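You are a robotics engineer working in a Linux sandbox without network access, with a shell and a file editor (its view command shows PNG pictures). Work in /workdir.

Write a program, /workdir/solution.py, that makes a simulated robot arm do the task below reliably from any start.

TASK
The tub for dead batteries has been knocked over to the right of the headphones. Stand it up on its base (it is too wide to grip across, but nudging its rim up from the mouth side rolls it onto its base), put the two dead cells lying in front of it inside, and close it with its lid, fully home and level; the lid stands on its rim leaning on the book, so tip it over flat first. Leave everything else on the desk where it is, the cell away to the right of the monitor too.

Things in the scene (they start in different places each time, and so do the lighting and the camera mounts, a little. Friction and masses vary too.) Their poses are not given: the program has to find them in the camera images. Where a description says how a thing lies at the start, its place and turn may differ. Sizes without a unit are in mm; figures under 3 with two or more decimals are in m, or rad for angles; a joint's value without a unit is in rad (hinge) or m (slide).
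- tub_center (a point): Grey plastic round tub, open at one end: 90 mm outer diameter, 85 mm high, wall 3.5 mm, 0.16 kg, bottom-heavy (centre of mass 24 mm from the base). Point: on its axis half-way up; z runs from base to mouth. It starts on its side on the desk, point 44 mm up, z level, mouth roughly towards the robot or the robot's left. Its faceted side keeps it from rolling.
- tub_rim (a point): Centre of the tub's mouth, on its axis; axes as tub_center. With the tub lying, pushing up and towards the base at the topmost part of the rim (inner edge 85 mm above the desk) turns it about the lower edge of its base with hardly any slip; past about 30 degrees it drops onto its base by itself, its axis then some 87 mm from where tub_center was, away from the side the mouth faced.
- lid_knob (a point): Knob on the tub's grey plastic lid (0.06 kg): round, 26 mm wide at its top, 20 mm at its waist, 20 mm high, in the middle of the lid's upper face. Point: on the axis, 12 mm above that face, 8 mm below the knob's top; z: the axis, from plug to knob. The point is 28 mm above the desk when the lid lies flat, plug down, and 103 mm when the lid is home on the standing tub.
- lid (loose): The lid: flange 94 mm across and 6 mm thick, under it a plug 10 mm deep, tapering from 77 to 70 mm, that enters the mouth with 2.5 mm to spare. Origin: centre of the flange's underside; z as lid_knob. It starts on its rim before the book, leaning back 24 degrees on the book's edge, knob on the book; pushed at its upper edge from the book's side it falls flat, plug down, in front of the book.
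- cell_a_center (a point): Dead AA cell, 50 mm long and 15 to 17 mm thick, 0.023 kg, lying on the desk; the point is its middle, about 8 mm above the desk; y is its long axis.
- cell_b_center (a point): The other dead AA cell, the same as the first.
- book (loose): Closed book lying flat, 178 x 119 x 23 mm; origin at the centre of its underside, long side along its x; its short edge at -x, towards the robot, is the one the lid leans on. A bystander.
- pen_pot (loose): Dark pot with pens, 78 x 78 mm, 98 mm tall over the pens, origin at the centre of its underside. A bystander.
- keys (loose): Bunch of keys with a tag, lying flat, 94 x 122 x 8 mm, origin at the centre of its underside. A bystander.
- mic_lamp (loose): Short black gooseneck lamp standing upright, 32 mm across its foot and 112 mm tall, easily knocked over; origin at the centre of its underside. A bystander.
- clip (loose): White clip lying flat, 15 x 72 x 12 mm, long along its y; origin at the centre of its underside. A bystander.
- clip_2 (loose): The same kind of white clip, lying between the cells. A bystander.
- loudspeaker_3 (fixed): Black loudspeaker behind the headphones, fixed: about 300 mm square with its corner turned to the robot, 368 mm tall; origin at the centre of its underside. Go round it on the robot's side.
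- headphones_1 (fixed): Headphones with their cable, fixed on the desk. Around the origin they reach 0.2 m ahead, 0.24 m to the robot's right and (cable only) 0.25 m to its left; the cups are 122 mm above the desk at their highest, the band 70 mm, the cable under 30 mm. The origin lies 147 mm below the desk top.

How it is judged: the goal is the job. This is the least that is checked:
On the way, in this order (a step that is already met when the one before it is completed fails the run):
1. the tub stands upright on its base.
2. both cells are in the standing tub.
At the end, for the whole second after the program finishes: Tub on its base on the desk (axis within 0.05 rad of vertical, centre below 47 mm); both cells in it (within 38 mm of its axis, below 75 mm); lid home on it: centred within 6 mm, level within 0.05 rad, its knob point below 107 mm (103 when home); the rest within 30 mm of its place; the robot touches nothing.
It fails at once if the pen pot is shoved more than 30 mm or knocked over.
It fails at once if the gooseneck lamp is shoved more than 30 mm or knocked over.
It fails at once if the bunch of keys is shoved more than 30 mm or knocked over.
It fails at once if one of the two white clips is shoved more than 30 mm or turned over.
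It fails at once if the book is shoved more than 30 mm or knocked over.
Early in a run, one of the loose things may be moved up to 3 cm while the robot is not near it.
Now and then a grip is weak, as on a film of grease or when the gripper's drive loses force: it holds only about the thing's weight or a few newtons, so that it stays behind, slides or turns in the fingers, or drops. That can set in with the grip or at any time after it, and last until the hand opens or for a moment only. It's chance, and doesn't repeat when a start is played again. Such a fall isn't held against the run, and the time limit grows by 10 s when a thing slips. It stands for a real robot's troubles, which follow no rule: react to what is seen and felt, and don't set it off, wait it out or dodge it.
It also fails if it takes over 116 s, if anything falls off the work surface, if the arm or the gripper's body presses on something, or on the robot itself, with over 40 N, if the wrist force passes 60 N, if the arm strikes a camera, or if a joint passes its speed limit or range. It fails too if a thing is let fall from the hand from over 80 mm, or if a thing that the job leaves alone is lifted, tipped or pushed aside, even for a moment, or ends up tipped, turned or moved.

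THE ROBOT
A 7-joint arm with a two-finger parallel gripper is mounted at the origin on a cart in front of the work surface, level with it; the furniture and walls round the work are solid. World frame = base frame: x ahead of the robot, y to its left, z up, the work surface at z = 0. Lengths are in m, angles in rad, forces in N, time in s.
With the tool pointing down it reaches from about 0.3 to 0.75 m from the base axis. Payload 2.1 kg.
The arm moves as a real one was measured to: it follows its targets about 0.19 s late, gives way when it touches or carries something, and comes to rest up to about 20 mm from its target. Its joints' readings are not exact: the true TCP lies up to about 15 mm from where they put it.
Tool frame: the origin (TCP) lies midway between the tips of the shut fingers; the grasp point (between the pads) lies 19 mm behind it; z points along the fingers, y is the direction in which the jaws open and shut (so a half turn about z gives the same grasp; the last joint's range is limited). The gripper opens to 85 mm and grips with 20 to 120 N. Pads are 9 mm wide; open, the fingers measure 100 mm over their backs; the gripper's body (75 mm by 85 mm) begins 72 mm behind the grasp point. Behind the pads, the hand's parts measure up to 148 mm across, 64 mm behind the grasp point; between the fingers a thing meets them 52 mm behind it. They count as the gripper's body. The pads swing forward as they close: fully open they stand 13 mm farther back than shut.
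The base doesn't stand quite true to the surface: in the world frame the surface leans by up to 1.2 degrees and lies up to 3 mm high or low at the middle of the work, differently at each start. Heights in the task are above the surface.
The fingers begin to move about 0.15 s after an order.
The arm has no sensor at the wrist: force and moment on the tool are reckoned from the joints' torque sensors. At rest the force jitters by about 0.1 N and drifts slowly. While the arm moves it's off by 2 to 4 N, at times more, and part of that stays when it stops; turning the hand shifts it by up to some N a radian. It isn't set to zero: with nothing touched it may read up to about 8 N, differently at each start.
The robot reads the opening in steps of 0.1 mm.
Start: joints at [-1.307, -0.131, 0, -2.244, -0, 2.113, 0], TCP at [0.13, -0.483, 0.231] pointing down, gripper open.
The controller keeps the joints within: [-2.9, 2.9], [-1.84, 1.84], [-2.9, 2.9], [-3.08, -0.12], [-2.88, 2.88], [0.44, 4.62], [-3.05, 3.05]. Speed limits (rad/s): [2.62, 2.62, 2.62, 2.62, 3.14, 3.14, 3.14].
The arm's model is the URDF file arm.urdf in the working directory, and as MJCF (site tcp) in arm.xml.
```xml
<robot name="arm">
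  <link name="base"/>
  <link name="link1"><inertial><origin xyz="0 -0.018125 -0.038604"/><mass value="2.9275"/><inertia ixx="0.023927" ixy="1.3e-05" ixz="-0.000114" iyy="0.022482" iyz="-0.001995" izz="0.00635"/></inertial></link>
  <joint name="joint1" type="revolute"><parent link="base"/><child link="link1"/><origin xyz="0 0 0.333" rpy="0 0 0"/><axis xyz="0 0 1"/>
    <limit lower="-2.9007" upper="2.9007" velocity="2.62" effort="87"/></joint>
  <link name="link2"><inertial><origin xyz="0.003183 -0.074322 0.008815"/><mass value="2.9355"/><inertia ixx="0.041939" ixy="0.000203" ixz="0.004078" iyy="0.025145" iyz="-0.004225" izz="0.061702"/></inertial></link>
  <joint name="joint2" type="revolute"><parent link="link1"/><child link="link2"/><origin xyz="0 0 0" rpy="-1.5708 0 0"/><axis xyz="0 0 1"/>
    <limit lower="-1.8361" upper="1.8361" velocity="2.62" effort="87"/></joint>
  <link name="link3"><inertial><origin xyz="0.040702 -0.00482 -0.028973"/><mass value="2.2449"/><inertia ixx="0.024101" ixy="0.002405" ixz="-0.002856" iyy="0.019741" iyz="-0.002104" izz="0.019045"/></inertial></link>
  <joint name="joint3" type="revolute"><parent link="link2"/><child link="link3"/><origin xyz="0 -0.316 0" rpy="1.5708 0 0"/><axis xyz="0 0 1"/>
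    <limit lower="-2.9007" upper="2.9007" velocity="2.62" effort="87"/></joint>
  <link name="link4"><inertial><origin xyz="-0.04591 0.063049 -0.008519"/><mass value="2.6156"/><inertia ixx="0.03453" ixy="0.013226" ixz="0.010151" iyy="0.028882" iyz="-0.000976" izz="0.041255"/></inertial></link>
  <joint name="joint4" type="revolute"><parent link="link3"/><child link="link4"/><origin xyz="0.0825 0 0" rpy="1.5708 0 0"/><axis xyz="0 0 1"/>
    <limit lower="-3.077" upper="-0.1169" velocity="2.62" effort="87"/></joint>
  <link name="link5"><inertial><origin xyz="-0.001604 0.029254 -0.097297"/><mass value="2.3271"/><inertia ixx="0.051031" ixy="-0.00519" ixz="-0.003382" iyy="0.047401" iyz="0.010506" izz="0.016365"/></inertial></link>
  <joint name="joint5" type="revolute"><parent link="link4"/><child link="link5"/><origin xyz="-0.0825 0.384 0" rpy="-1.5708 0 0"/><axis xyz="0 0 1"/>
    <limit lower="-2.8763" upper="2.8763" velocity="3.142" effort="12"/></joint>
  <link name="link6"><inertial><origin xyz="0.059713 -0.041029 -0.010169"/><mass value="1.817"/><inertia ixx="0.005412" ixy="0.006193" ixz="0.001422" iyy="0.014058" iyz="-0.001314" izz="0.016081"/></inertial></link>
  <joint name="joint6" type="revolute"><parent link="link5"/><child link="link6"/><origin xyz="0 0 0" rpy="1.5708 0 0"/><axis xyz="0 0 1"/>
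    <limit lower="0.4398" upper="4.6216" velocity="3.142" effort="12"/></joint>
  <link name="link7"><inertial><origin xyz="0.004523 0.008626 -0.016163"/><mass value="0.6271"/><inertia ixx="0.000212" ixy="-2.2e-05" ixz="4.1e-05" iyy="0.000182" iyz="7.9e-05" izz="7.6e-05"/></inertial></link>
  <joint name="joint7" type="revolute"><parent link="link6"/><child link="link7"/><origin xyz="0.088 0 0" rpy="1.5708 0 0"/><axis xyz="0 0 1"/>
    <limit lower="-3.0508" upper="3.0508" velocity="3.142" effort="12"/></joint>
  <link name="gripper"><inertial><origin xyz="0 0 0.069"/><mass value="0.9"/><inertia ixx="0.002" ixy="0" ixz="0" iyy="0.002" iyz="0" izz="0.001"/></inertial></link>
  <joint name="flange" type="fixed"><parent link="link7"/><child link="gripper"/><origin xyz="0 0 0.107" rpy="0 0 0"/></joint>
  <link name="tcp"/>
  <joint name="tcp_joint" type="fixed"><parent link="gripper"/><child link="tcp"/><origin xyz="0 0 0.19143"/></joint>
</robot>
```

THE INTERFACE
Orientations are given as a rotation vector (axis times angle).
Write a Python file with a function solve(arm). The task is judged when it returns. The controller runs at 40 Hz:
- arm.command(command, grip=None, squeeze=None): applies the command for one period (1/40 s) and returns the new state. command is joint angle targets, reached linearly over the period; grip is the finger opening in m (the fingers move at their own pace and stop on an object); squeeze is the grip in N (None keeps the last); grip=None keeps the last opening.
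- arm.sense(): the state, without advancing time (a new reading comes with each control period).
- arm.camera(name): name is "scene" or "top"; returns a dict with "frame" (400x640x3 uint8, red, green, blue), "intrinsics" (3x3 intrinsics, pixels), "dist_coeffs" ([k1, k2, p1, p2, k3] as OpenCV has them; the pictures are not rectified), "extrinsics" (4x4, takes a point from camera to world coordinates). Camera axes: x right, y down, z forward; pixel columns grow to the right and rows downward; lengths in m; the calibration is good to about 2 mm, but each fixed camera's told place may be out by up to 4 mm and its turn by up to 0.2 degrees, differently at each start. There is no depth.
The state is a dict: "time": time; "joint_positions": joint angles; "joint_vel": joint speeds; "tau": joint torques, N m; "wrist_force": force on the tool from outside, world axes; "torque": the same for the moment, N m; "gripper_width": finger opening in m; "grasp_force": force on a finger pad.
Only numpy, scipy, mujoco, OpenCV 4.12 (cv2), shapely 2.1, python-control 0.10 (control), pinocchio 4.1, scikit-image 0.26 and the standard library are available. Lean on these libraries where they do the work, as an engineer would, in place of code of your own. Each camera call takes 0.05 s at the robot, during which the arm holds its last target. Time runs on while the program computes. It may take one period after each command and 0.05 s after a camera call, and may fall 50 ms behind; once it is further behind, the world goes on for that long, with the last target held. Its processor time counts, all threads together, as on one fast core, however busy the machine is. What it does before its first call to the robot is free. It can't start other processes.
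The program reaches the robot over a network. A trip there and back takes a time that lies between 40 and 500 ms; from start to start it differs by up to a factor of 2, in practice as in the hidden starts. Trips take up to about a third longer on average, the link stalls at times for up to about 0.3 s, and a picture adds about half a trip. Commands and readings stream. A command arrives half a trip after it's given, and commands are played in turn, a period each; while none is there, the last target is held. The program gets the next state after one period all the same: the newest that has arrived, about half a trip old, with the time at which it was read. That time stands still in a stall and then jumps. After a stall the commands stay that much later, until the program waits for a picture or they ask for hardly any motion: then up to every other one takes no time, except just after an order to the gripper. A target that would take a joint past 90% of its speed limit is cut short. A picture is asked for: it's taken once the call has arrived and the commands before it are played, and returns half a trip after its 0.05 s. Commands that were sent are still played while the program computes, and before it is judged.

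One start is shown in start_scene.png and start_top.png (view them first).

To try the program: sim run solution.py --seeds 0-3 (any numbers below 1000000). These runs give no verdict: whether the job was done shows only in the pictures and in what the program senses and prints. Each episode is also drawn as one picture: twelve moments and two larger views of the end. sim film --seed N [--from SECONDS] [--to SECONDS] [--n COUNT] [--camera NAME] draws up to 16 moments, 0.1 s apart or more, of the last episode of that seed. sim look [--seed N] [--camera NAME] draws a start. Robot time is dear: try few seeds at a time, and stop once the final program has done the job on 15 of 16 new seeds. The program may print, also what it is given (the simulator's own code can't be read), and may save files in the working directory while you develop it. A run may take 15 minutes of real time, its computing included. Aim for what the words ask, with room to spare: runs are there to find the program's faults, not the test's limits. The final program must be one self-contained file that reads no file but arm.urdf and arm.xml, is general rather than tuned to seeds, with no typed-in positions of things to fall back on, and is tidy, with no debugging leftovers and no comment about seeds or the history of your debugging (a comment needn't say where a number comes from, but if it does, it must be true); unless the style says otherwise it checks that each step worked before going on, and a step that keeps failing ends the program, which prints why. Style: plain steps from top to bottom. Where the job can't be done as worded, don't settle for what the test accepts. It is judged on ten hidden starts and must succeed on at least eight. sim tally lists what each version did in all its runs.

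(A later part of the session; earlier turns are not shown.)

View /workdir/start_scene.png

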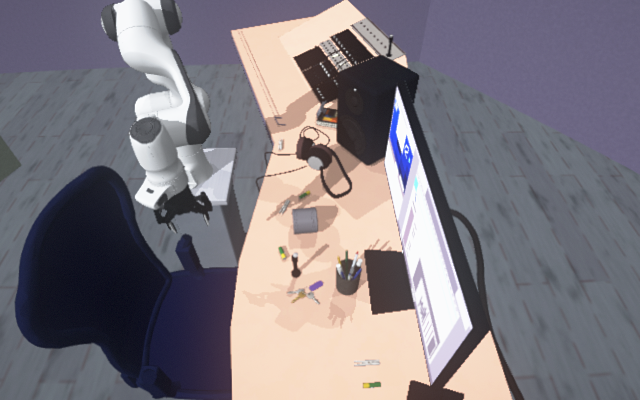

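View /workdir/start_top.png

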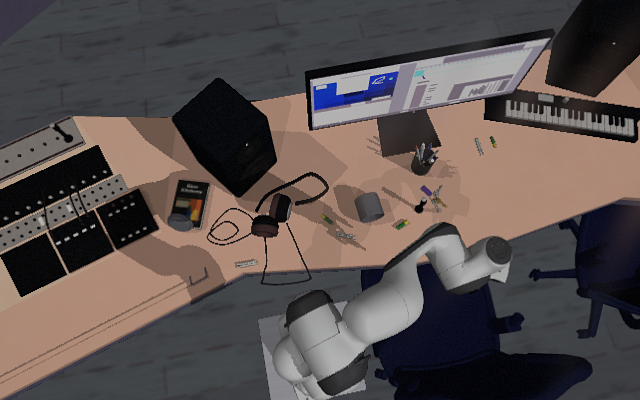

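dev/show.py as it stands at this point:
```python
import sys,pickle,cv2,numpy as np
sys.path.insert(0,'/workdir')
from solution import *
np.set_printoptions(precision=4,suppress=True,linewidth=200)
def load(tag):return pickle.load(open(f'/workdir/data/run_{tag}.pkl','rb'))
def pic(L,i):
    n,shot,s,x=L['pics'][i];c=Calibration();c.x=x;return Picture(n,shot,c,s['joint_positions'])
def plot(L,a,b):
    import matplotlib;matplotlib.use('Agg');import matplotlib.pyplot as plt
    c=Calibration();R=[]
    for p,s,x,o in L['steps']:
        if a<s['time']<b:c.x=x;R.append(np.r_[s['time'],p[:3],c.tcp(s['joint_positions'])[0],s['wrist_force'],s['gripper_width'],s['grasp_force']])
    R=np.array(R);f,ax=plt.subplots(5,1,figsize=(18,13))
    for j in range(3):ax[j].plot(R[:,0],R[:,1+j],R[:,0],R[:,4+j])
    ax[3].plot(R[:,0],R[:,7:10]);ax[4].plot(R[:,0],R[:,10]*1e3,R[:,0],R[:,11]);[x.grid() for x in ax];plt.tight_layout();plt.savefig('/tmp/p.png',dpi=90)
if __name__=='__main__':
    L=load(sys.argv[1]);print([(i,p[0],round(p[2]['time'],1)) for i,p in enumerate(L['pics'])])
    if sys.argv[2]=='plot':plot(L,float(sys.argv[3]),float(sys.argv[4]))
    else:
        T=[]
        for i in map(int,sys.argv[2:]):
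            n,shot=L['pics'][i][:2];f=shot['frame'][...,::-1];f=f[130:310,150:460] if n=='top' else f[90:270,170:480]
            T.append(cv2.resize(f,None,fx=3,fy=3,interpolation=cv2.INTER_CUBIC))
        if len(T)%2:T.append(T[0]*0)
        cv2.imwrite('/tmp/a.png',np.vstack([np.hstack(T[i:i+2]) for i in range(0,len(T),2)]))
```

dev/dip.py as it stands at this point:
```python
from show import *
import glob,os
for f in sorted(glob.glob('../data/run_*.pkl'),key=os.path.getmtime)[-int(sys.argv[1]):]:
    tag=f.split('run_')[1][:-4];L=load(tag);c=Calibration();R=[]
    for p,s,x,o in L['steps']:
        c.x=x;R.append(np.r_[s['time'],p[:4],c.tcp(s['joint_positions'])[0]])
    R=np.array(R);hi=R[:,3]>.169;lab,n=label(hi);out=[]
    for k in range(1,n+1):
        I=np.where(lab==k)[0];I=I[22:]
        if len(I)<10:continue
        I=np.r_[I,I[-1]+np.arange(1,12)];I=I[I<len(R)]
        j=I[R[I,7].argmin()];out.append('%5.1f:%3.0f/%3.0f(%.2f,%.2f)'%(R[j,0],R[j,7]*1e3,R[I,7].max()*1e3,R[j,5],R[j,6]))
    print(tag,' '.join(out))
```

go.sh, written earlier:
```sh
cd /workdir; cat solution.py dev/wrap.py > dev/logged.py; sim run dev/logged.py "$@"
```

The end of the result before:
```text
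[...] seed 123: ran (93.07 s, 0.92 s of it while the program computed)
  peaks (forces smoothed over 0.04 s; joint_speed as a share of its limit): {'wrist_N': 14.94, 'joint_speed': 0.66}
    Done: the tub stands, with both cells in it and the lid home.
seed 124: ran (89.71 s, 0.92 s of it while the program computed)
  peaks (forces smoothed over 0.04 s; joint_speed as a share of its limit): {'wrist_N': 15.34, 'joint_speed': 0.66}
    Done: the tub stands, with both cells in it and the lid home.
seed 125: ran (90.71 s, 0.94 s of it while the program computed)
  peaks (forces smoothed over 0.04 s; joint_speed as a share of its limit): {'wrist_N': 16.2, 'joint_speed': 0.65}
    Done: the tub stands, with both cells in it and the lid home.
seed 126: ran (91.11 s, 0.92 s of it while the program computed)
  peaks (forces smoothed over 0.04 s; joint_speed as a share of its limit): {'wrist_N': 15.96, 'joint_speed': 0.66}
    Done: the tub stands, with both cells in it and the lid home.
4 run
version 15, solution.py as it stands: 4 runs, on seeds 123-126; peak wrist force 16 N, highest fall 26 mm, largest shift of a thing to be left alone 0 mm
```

```bash
cd /workdir; sim run solution.py --seeds 127-130 | grep -v "drawn\|printed"; sim tally | tail -1
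```

```text
seed 127: ran (85.04 s, 0.72 s of it while the program computed)
  peaks (forces smoothed over 0.04 s; joint_speed as a share of its limit): {'wrist_N': 14.82, 'joint_speed': 0.65}
    Done: the tub stands, with both cells in it and the lid home.
seed 128: ran (93.22 s, 0.86 s of it while the program computed)
  peaks (forces smoothed over 0.04 s; joint_speed as a share of its limit): {'wrist_N': 16.7, 'joint_speed': 0.66}
    Done: the tub stands, with both cells in it and the lid home.
seed 129: ran (75.53 s, 1.36 s of it while the program computed)
  peaks (forces smoothed over 0.04 s; joint_speed as a share of its limit): {'wrist_N': 31.98, 'joint_speed': 0.69}
    Stopped: the hand cannot reach [0.404 0.019 0.141].
seed 130: ran (88.0 s, 0.84 s of it while the program computed)
  peaks (forces smoothed over 0.04 s; joint_speed as a share of its limit): {'wrist_N': 16.22, 'joint_speed': 0.66}
    Done: the tub stands, with both cells in it and the lid home.
4 run
version 15, solution.py as it stands: 8 runs, on seeds 123-130; peak wrist force 32 N, highest fall 26 mm, largest shift of a thing to be left alone 12 mm
```

```bash
cd /workdir; cp $(ls -t pics/film*_129.png | head -1) /tmp/f.png; cd dev; sh go.sh --seeds 129 | cut -c1-170; sim tally | tail -1
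```

View /tmp/f.png

```text
seed 129: ran (83.82 s, 1.55 s of it while the program computed)
  peaks (forces smoothed over 0.04 s; joint_speed as a share of its limit): {'wrist_N': 31.98, 'joint_speed': 0.81}
  printed:
       2.9   obs [1.3 3.9] -> [0.1 0.1] 
       2.9 find_tub (False, array([ 0.4219, -0.395 ,  0.044 ,  2.9379]))
       2.9 plan_showing [ 0.415  -0.395   0.17   -1.5708  0.      0.    ]
       5.5 find_fingertips [ 1.5 -1.5]
       5.5   obs [-1.5  1.5] -> [-0.  0.] 
       5.5 plan_touch [ 0.445 -0.305  0.    -1.6    0.     0.   ]
       8.8   feel [ 444.  -300.8    0.8] [-1.   4.2 16.3]
       8.8   obs [0.8] -> [0.] 
      12.1   obs [0.7 0.6] -> [0.4 0.3] 
      12.1 find_tub (False, array([ 0.3974, -0.39  ,  0.044 ,  2.938 ]))
      12.1 plan_tub_shift 0.0
      16.2   settle 0.3s [-3.7  1.4 -4.6]
      19.2 roll_tub_upright None
      22.1   obs [ 1.9 -3.3] -> [ 1.  -1.4] 
      22.1 find_tub (True, array([ 0.5125, -0.4171,  0.0425,  0.    ]))
      22.1 find_cells [array([0.416 , 0.007 , 0.008 , 2.6841]), array([ 0.3457, -0.3094,  0.008 ,  1.9105])]
      22.1 plan_cell_grasp (array([ 0.407 ,  0.0114,  0.003 , -0.4575, -0.0428, -0.3133]), 0.042)
      22.1 roomiest_yaw -1.1
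      27.1   settle 2.0s [-0.1 -4.4 -1. ]
      27.8   feel [406.7   7.1  23.8] [-0.3 -4.3 19. ]
      27.8   obs [22.2] -> [22.2] REJECTED
      27.8 put_cell_in_tub False
      31.1   obs [ 0.9 -1.3] -> [ 0.6 -0.8] 
      31.1 find_tub (True, array([ 0.5124, -0.4168,  0.0425,  0.    ]))
      31.1 find_cells [array([0.4248, 0.0023, 0.008 , 2.8089]), array([ 0.3456, -0.3094,  0.008 ,  1.9172])]
      31.1 plan_cell_grasp (array([ 0.4153,  0.0055,  0.003 , -0.3327,  0.0911, -0.3489]), 0.042)
      31.1 roomiest_yaw -1.1
      36.3   settle 2.0s [-3.6  0.5  3.5]
      36.9   feel [411.7   6.   28.3] [-3.6  0.5 20.5]
      36.9   obs [24.2] -> [24.2] REJECTED
      36.9 put_cell_in_tub False
      40.2   obs [ 0.5 -0.8] -> [ 0.4 -0.6] 
      40.2 find_tub (True, array([ 0.5123, -0.4166,  0.0425,  0.    ]))
      40.2 find_cells [array([ 0.3456, -0.3091,  0.008 ,  1.9101])]
      40.2 plan_cell_grasp (array([ 0.3456, -0.3091,  0.003 , -1.2315, -0.    ,  0.    ]), 0.042)
      40.2 roomiest_yaw -1.1
      45.3   settle 2.0s [ 3.3 -3.1 -0. ]
      46.8   feel [ 343.9 -307.8   -2. ] [-1.8  1.3 18.7]
      46.8   obs [-1.] -> [-0.4] 
      48.2   grip 0.0 0.012960000000000001 49.8 z 4.5
      49.2 lift True
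      51.5   settle 1.0s [2.5 4.4 0.4]
      53.5   grip 0.02296 0.02292 0.0 z 42.6
      53.5 put_cell_in_tub True
      56.9   obs [ 0.2 -0.4] -> [ 0.2 -0.3] 
      56.9 find_tub (True, array([ 0.5122, -0.4163,  0.0425,  0.    ]))
      56.9 find_cells [array([0.4217, 0.0048, 0.008 , 2.689 ])]
      56.9 plan_cell_grasp (array([ 0.4128,  0.0092,  0.003 , -0.2026, -0.0413, -0.3135]), 0.042)
      56.9 roomiest_yaw -1.1
      61.3   settle 1.0s [ 0.2 -3.  -1.3]
      61.9   feel [413.    6.1  22.8] [ 0.2 -3.1 18. ]
      61.9   obs [23.2] -> [23.2] REJECTED
      61.9 put_cell_in_tub False
      65.3   obs [ 0.2 -0.4] -> [ 0.2 -0.3] 
      65.3 find_tub (True, array([ 0.5122, -0.4163,  0.0425,  0.    ]))
      65.3 find_cells [array([0.4158, 0.0073, 0.008 , 2.6865])]
      65.3 plan_cell_grasp (array([ 0.4068,  0.0117,  0.003 , -0.4551, -0.042 , -0.3134]), 0.042)
      65.3 roomiest_yaw -1.1
      68.8   settle 0.3s [-0.7 -1.7 -1. ]
      69.6   feel [405.8   9.3  23.8] [-1.  -2.3 22.1]
      69.6   obs [22.3] -> [22.3] REJECTED
      69.6 put_cell_in_tub False
      73.0   obs [ 0.2 -0.3] -> [ 0.2 -0.2] 
      73.0 find_tub (True, array([ 0.5123, -0.4163,  0.0425,  0.    ]))
      73.0 find_cells []
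      73.0 find_cells [array([0.4122, 0.0133, 0.008 , 2.5783])]
      73.0 plan_cell_grasp (array([ 0.4122,  0.0133,  0.003 , -0.0632,  0.0089, -0.3604]), 0.042)
      73.0 roomiest_yaw -1.1
      78.2   settle 1.3s [-1.2  2.7 -1.4]
    Stopped: the hand cannot reach [0.412 0.013 0.02 ].
      78.3 END
    tag -0.0460 cal [ 0.0042 -0.0013  0.0043  0.0009  0.0014  0.0001  0.     -0.0002  0.0192  0.0003]
seed 129 drawn, picture: /workdir/pics/film_74_129.png
1 run
The program as it stands hasn't run.
```

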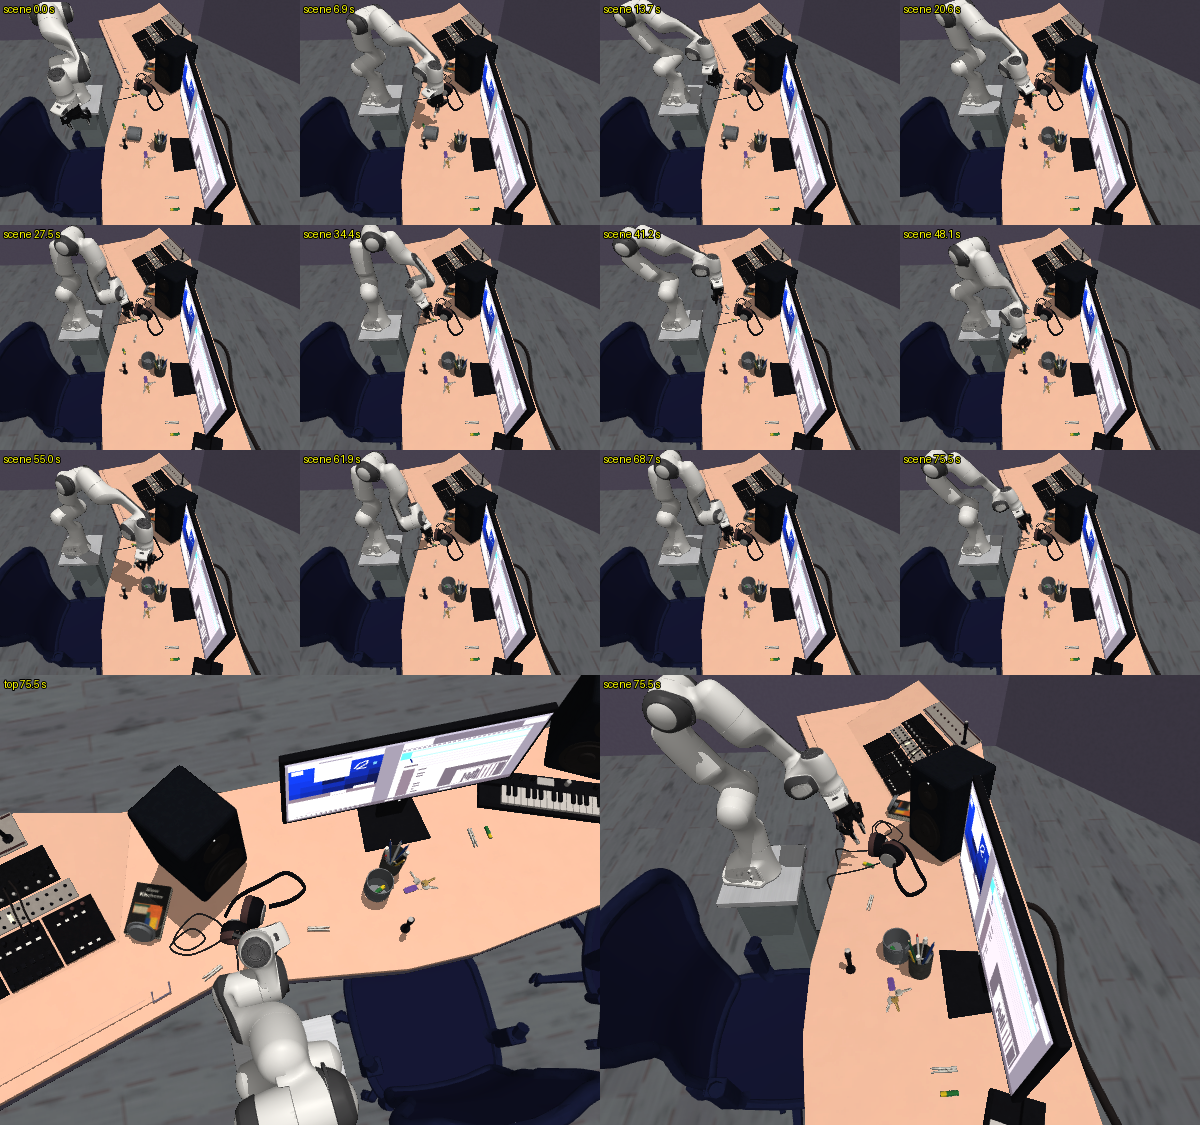

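```bash
cd /workdir/dev; sim tally | tail -2; cat > t17.py <<'EOF'
from show import *
L=load('-0.0460');P=L['pics'];I=[i for i in range(len(P)) if P[i][0]=='top'];print(I)
T=[]
for a,b in zip(I[:5],I[1:6]):
    A,B=(P[i][1]['frame'][130:290,310:480,::-1].astype(int) for i in(a,b))
    T.append(np.vstack([cv2.resize(np.uint8(x),None,fx=2,fy=2,interpolation=cv2.INTER_NEAREST) for x in(B,np.clip(128+B-A,0,255))]))
cv2.imwrite('/tmp/a.png',np.hstack(T))
t,s=pic(L,5),pic(L,6);cell=np.array([.416,.007,.008,2.6841]);pose,o=plan_cell_grasp(t,s,cell);tree=obstacles(t,s,cell,.12,CELL);H=hand_surface(o)@hand_axes(pose).T+pose[:3];R=[]
for pc,i in((t,5),(s,6)):
    u=pc.project(cell[:3]).astype(int);x,y=u[0]-40,u[1]-40;im=cv2.resize(P[i][1]['frame'][y:y+80,x:x+80,::-1],None,fx=8,fy=8,interpolation=cv2.INTER_CUBIC)
    for p in pc.project(H[:32]):cv2.circle(im,tuple(np.int32((p-[x,y]+.5)*8)),2,(0,0,255),-1)
    R.append(im)
    if i==5:R.append(cv2.resize(cv2.applyColorMap(np.uint8(np.sqrt(height_limits(t)/.17)*255)[y:y+80,x:x+80],cv2.COLORMAP_JET),None,fx=8,fy=8,interpolation=cv2.INTER_NEAREST))
cv2.imwrite('/tmp/p.png',np.hstack(R));print(clearance(tree,hand_surface(o),pose,.05))
EOF
python t17.py
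```

View /tmp/a.png

View /tmp/p.png

```text
version 16, dev/logged.py: 1 runs, on seeds 129; peak wrist force 32 N, highest fall 14 mm, largest shift of a thing to be left alone 0 mm
The program as it stands hasn't run.
[0, 3, 5, 7, 9, 11, 13, 15, 17]
0.011415115270148305
```

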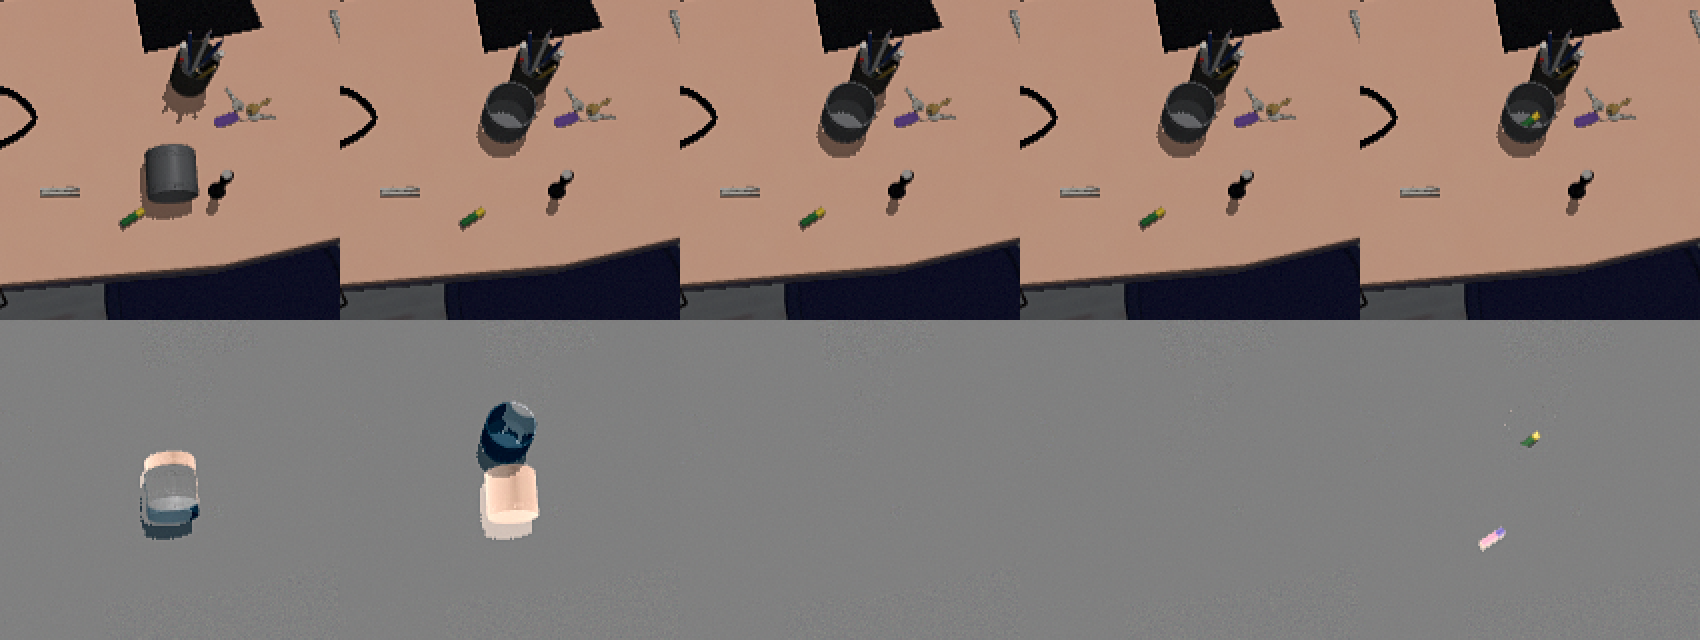

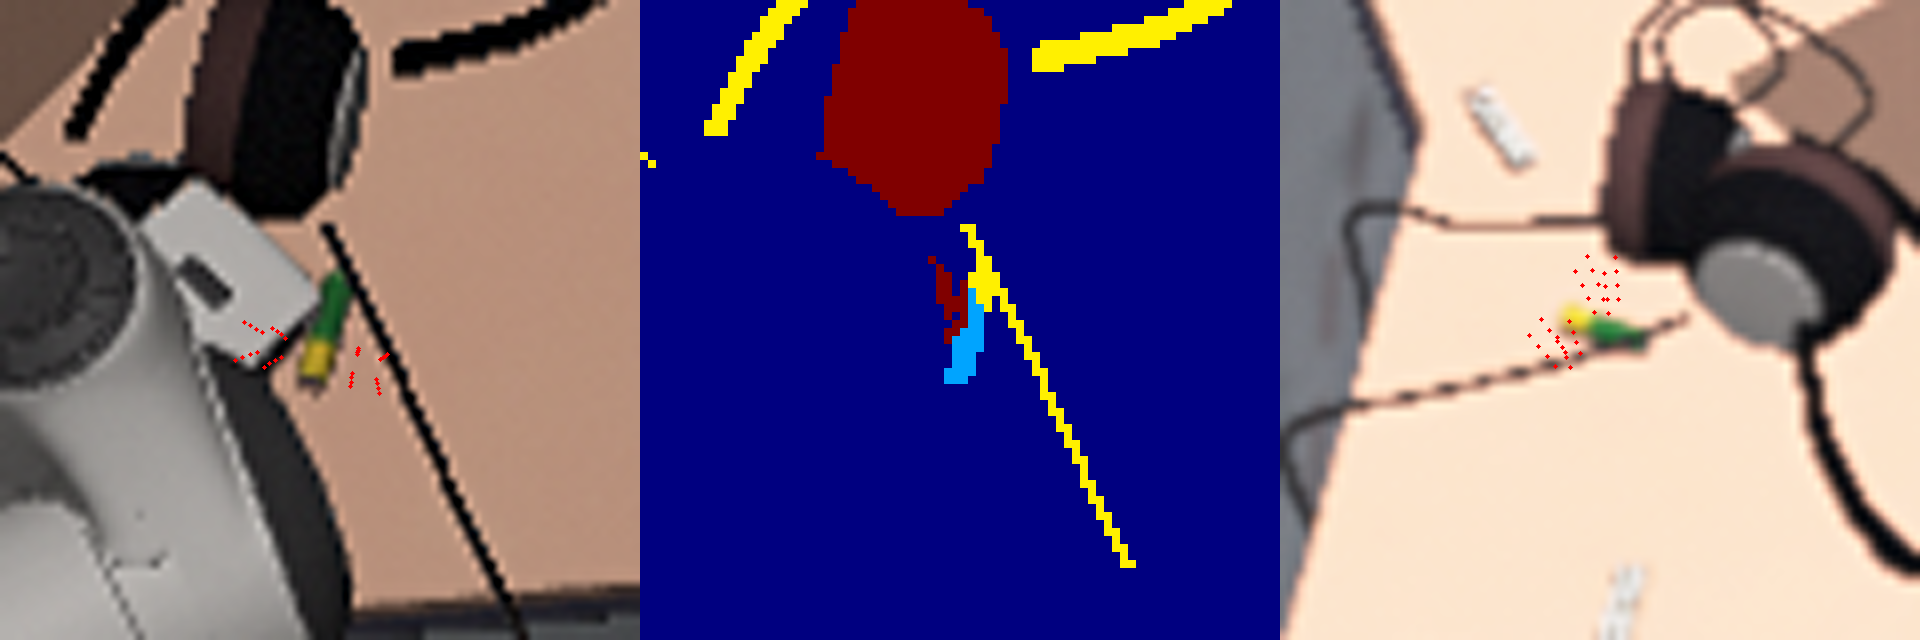

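```bash
cd /workdir; for s in 127 128 130; do for c in scene top; do sim film --seed $s --from 10.5 --to 83 --n 4 --camera $c; done; done | sed 's/picture: //' > /tmp/l.txt; python - <<'EOF'
import cv2,numpy as np
F=open('/tmp/l.txt').read().split();T=[]
for k in (0,2,4):
    R=[]
    for j,w in((0,np.s_[60:380,200:480]),(1,np.s_[100:420,110:470])):
        im=cv2.imread(F[k+j]).astype(int);a=im[:450,:600];b=im[450:,600:]
        R.append(cv2.resize(np.uint8(np.clip(128+(b-a),0,255))[w],(560,560),interpolation=cv2.INTER_NEAREST))
    T.append(np.vstack(R))
cv2.imwrite('/tmp/a.png',np.hstack(T))
EOF
cd dev; cat > t18.py <<'EOF'
from show import *
L=load('-0.0460');t,s=pic(L,5),pic(L,6);cell=np.array([.416,.007,.008])
ut=t.project(cell).astype(int)-40;us=s.project(cell).astype(int)-40
A=np.array([[328,228],[505,590]])/8-.5+ut;B=np.array([[1685-1280,320],[1560-1280,365],[1440-1280,393],[1350-1280,407]])/8-.5+us
for b in B:
    best=[]
    for h in np.arange(-.01,.06,.001):
        p=s.locate(b,h);u=t.project(p);d=A[1]-A[0];best.append((abs(d[0]*(u-A[0])[1]-d[1]*(u-A[0])[0]),h,p))
    print(min(best,key=lambda x:x[0])[2])
for p,st,x,o in L['steps']:
    if 24<st['time']<28.2 and round(st['time']*40)%6==0:t.cal.x=x;print(round(st['time'],2),p[:3],t.cal.tcp(st['joint_positions'])[0],np.round(st['wrist_force'],1),np.round(st['torque'],2),round(st['grasp_force'],1))
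EOF
python t18.py
```

View /tmp/a.png

```text
[ 0.458 -0.005  0.026]
[ 0.3938 -0.0202  0.011 ]
[ 0.3331 -0.0353  0.008 ]
[ 0.2885 -0.0458  0.01  ]
24.16 [0.407  0.0114 0.0748] [0.4081 0.0118 0.1561] [1.5 1.3 0.6] [ 0.04  0.46 -0.04] 0.0
24.31 [0.407  0.0114 0.0594] [0.4077 0.0112 0.1375] [1.6 2.1 1. ] [0.09 0.43 0.03] 0.0
24.44 [0.407  0.0114 0.0501] [0.4068 0.0101 0.1144] [1.6 2.1 0.1] [ 0.06  0.51 -0.01] 0.0
24.61 [0.407  0.0114 0.0367] [0.4049 0.0094 0.0827] [ 1.7  1.  -0.2] [ 0.13  0.48 -0.1 ] 0.0
24.74 [0.407  0.0114 0.0288] [0.4023 0.0104 0.063 ] [ 1.3  1.9 -0.1] [0.15 0.46 0.  ] 0.0
24.75 [0.407  0.0114 0.0279] [0.4022 0.0105 0.0621] [ 1.5  1.4 -0.7] [ 0.11  0.5  -0.05] 0.0
24.91 [0.407  0.0114 0.025 ] [0.4025 0.01   0.049 ] [1.8 1.8 0.3] [ 0.12  0.44 -0.02] 0.0
25.06 [0.407  0.0114 0.025 ] [0.4032 0.0084 0.0395] [0.3 0.8 0.6] [0.17 0.42 0.01] 0.0
25.21 [0.407  0.0114 0.025 ] [0.4047 0.0071 0.0304] [1.  1.  0.7] [ 0.2   0.4  -0.03] 0.0
25.36 [0.407  0.0114 0.025 ] [0.4067 0.0066 0.0244] [ 0.1  0.8 -0.1] [0.06 0.5  0.06] 0.2
25.49 [0.407  0.0114 0.025 ] [0.4069 0.0067 0.0237] [-4.2 -0.4  7.8] [-0.5   1.07 -0.21] 4.1
25.64 [0.407  0.0114 0.025 ] [0.4069 0.0067 0.0237] [-4.1 -0.5  7.5] [-0.53  1.03 -0.2 ] 4.0
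25.79 [0.407  0.0114 0.025 ] [0.4069 0.0067 0.0238] [-3.9 -0.6  7.2] [-0.56  1.01 -0.2 ] 3.8
25.96 [0.407  0.0114 0.025 ] [0.4069 0.0068 0.0238] [-3.7 -0.8  6.9] [-0.6   0.97 -0.2 ] 3.7
26.09 [0.407  0.0114 0.025 ] [0.4069 0.0068 0.0238] [-3.4 -0.9  6.5] [-0.62  0.96 -0.22] 3.5
26.24 [0.407  0.0114 0.025 ] [0.4069 0.0068 0.0238] [-3.2 -1.   6.1] [-0.62  0.94 -0.22] 3.2
26.39 [0.407  0.0114 0.025 ] [0.4069 0.0068 0.0239] [-3.  -1.2  5.6] [-0.62  0.92 -0.21] 3.0
26.54 [0.407  0.0114 0.025 ] [0.4069 0.0069 0.0239] [-2.7 -1.1  5. ] [-0.65  0.94 -0.24] 2.8
26.69 [0.407  0.0114 0.025 ] [0.4069 0.0069 0.0239] [-2.8 -1.3  4.6] [-0.67  0.95 -0.25] 2.6
27.01 [0.407  0.0114 0.025 ] [0.4069 0.007  0.024 ] [-2.7 -1.6  3.9] [-0.73  1.01 -0.28] 2.3
27.14 [0.407  0.0114 0.0243] [0.4069 0.007  0.024 ] [-2.7 -1.9  3.6] [-0.74  1.03 -0.29] 2.2
27.29 [0.407  0.0114 0.0198] [0.4069 0.007  0.024 ] [-2.5 -1.7  3.2] [-0.78  1.05 -0.29] 2.0
27.31 [0.407  0.0114 0.019 ] [0.407 0.007 0.024] [-2.6 -1.7  3.2] [-0.77  1.06 -0.28] 2.0
27.61 [0.407  0.0114 0.01  ] [0.4067 0.0071 0.0242] [ 0.2 -0.9  1.2] [-0.47  0.55 -0.17] 0.8
27.74 [0.407  0.0114 0.0063] [0.4068 0.0073 0.0238] [-2.9 -1.5  7.9] [-0.92  0.92 -0.37] 3.8
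27.9 [0.407  0.0114 0.0109] [0.4067 0.007  0.0237] [-4.2 -2.1 11.6] [-1.09  0.99 -0.5 ] 5.6
28.04 [0.407  0.0114 0.0232] [0.4067 0.0068 0.0236] [-5.8 -2.5 15. ] [-1.36  1.17 -0.63] 7.6
28.05 [0.407  0.0114 0.0255] [0.4067 0.0067 0.0236] [-5.8 -2.6 15.3] [-1.36  1.18 -0.64] 7.8
```

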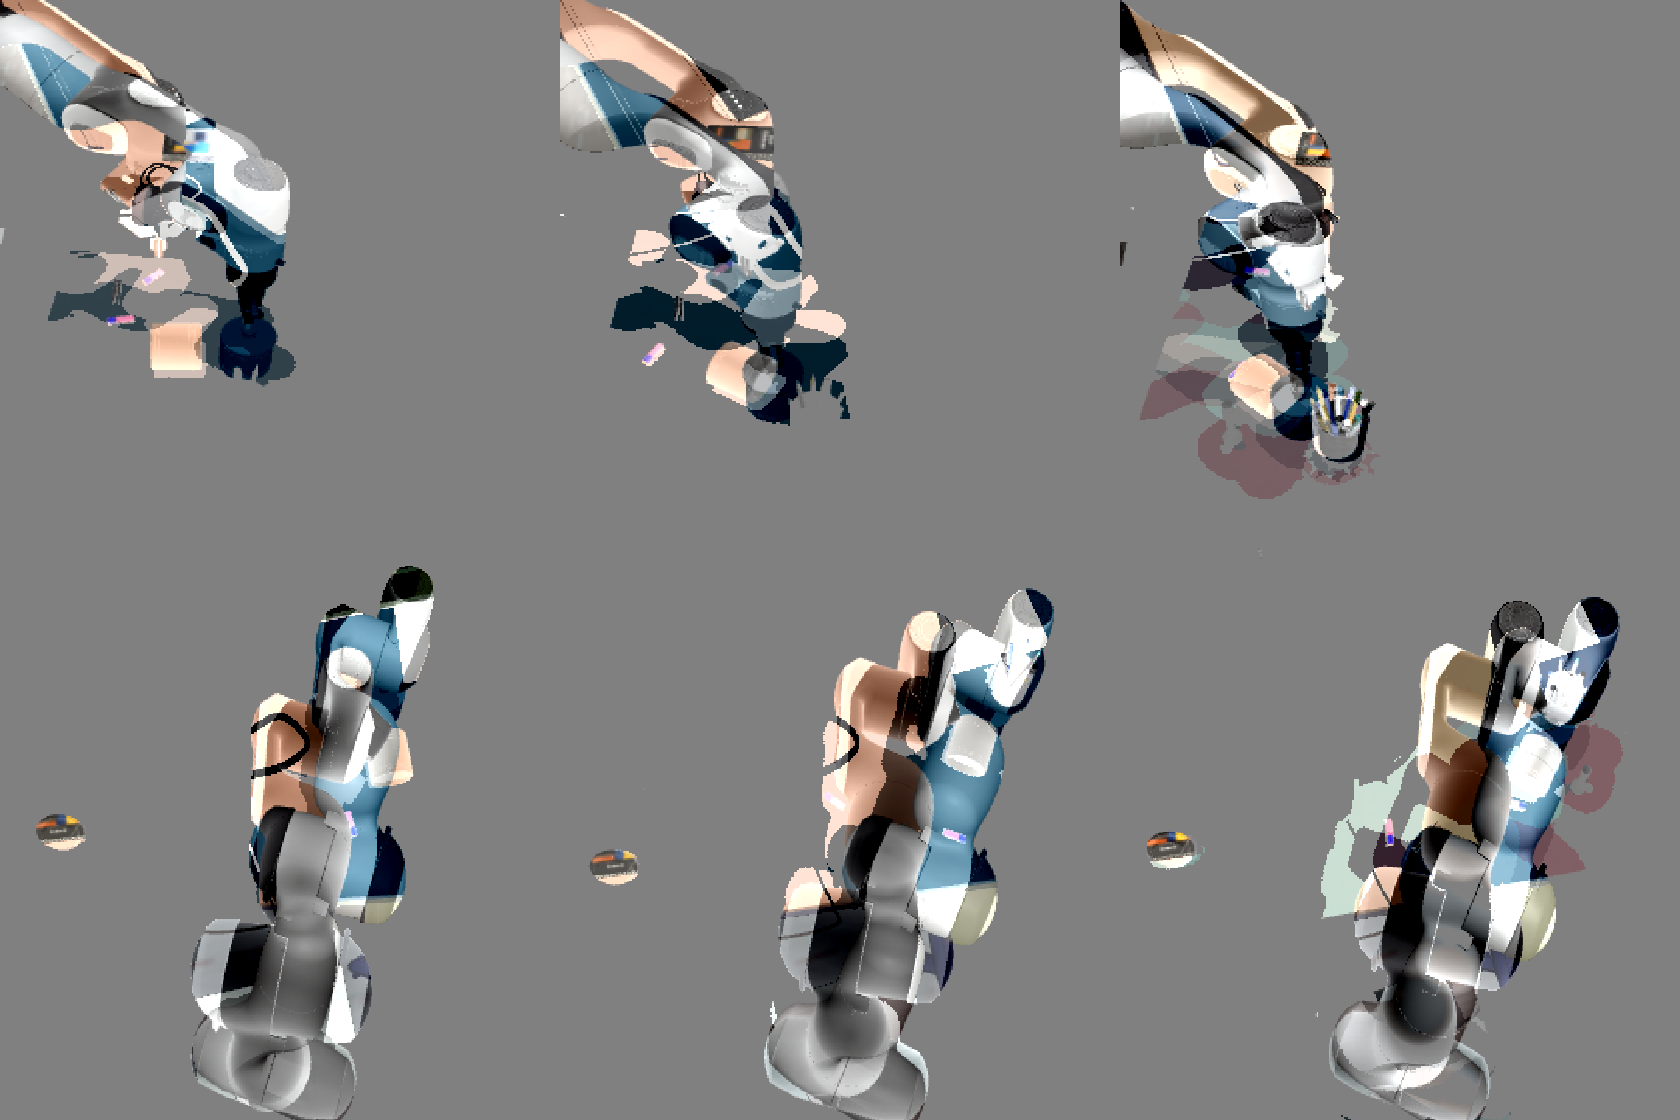

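```bash
cd /workdir/dev; sh go.sh --seeds 130 > /tmp/o.txt; cut -c1-150 /tmp/o.txt | head -28; tag=$(grep -o "tag [-0-9.]*" /tmp/o.txt | cut -c5-); echo $tag; cat > t19.py <<'EOF'
from show import *
L=load(sys.argv[1]);P=L['pics'];I=[i for i in range(len(P)) if P[i][0]=='top'];print(I)
T=[]
for a,b in zip(I[:6],I[1:7]):
    A,B=(P[i][1]['frame'][130:290,330:470,::-1].astype(int) for i in(a,b))
    T.append(np.vstack([cv2.resize(np.uint8(x),None,fx=2,fy=2,interpolation=cv2.INTER_NEAREST) for x in(B,np.clip(128+B-A,0,255))]))
cv2.imwrite('/tmp/a.png',np.hstack(T))
EOF
python t19.py $tag; python dip.py 1
```

View /tmp/a.png

```text
seed 130: ran (88.06 s, 0.91 s of it while the program computed)
  peaks (forces smoothed over 0.04 s; joint_speed as a share of its limit): {'wrist_N': 16.21, 'joint_speed': 0.66}
  printed:
       2.9   obs [5.4 5.7] -> [0.3 0.2] 
       2.9 find_tub (False, array([ 0.44  , -0.4085,  0.044 ,  2.339 ]))
       2.9 plan_showing [ 0.445  -0.395   0.17   -1.5708  0.      0.    ]
       5.5 find_fingertips [ 1.  -2.5]
       5.5   obs [-1.   2.5] -> [0.  0.1] 
       5.5 plan_touch [ 0.505 -0.335  0.    -2.2    0.     0.   ]
       9.1   feel [ 503.4 -334.1    4.4] [-1.6  0.9 17.6]
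       9.1   obs [4.4] -> [0.2] 
      12.5   obs [0.1 0.5] -> [0.  0.3] 
      12.5 find_tub (False, array([ 0.4404, -0.4119,  0.044 ,  2.3412]))
      12.5 plan_tub_shift 0.0
      16.2   settle 0.3s [-1.2  0.8 -4.5]
      19.1 roll_tub_upright None
      22.3   obs [ 0.6 -1.8] -> [ 0.3 -1. ] 
      22.3 find_tub (True, array([ 0.4903, -0.4652,  0.0425,  0.    ]))
      22.3 find_cells [array([ 0.3893, -0.3535,  0.008 ,  1.0194]), array([ 0.4181, -0.0788,  0.008 ,  2.9567])]
      22.3 plan_cell_grasp (array([ 0.3893, -0.3535,  0.003 , -2.1222,  0.    ,  0.    ]), 0.042)
      22.3 roomiest_yaw -1.1
      26.3   settle 0.9s [-2.6 -1.1 -2.3]
      27.8   feel [ 389.2 -353.5   -1.1] [-0.1 -0.  17.4]
      27.8   obs [-0.1] -> [-0.] 
      29.1   grip 0.0 0.01308 49.9 z 3.1
      30.1 lift True
      32.2   settle 0.5s [ 2.8  1.8 -2.5]
      34.3   grip 0.02308 0.02304 0.0 z 42.0
-0.0208
[0, 3, 5, 7, 9, 12, 15]
-0.0208   4.8:166/227(0.44,-0.38)  11.0:164/178(0.48,-0.28)  20.6:165/185(0.44,-0.35)  31.4:173/179(0.48,-0.46)  36.0:165/177(0.47,-0.41)  45.7:173/184(0.41,-0.10)  51.0:165/190(0.48,-0.41)  61.8:164/190(0.44,0.29)  71.4:166/186(0.43,0.31)  83.9:156/176(0.50,-0.47)
```

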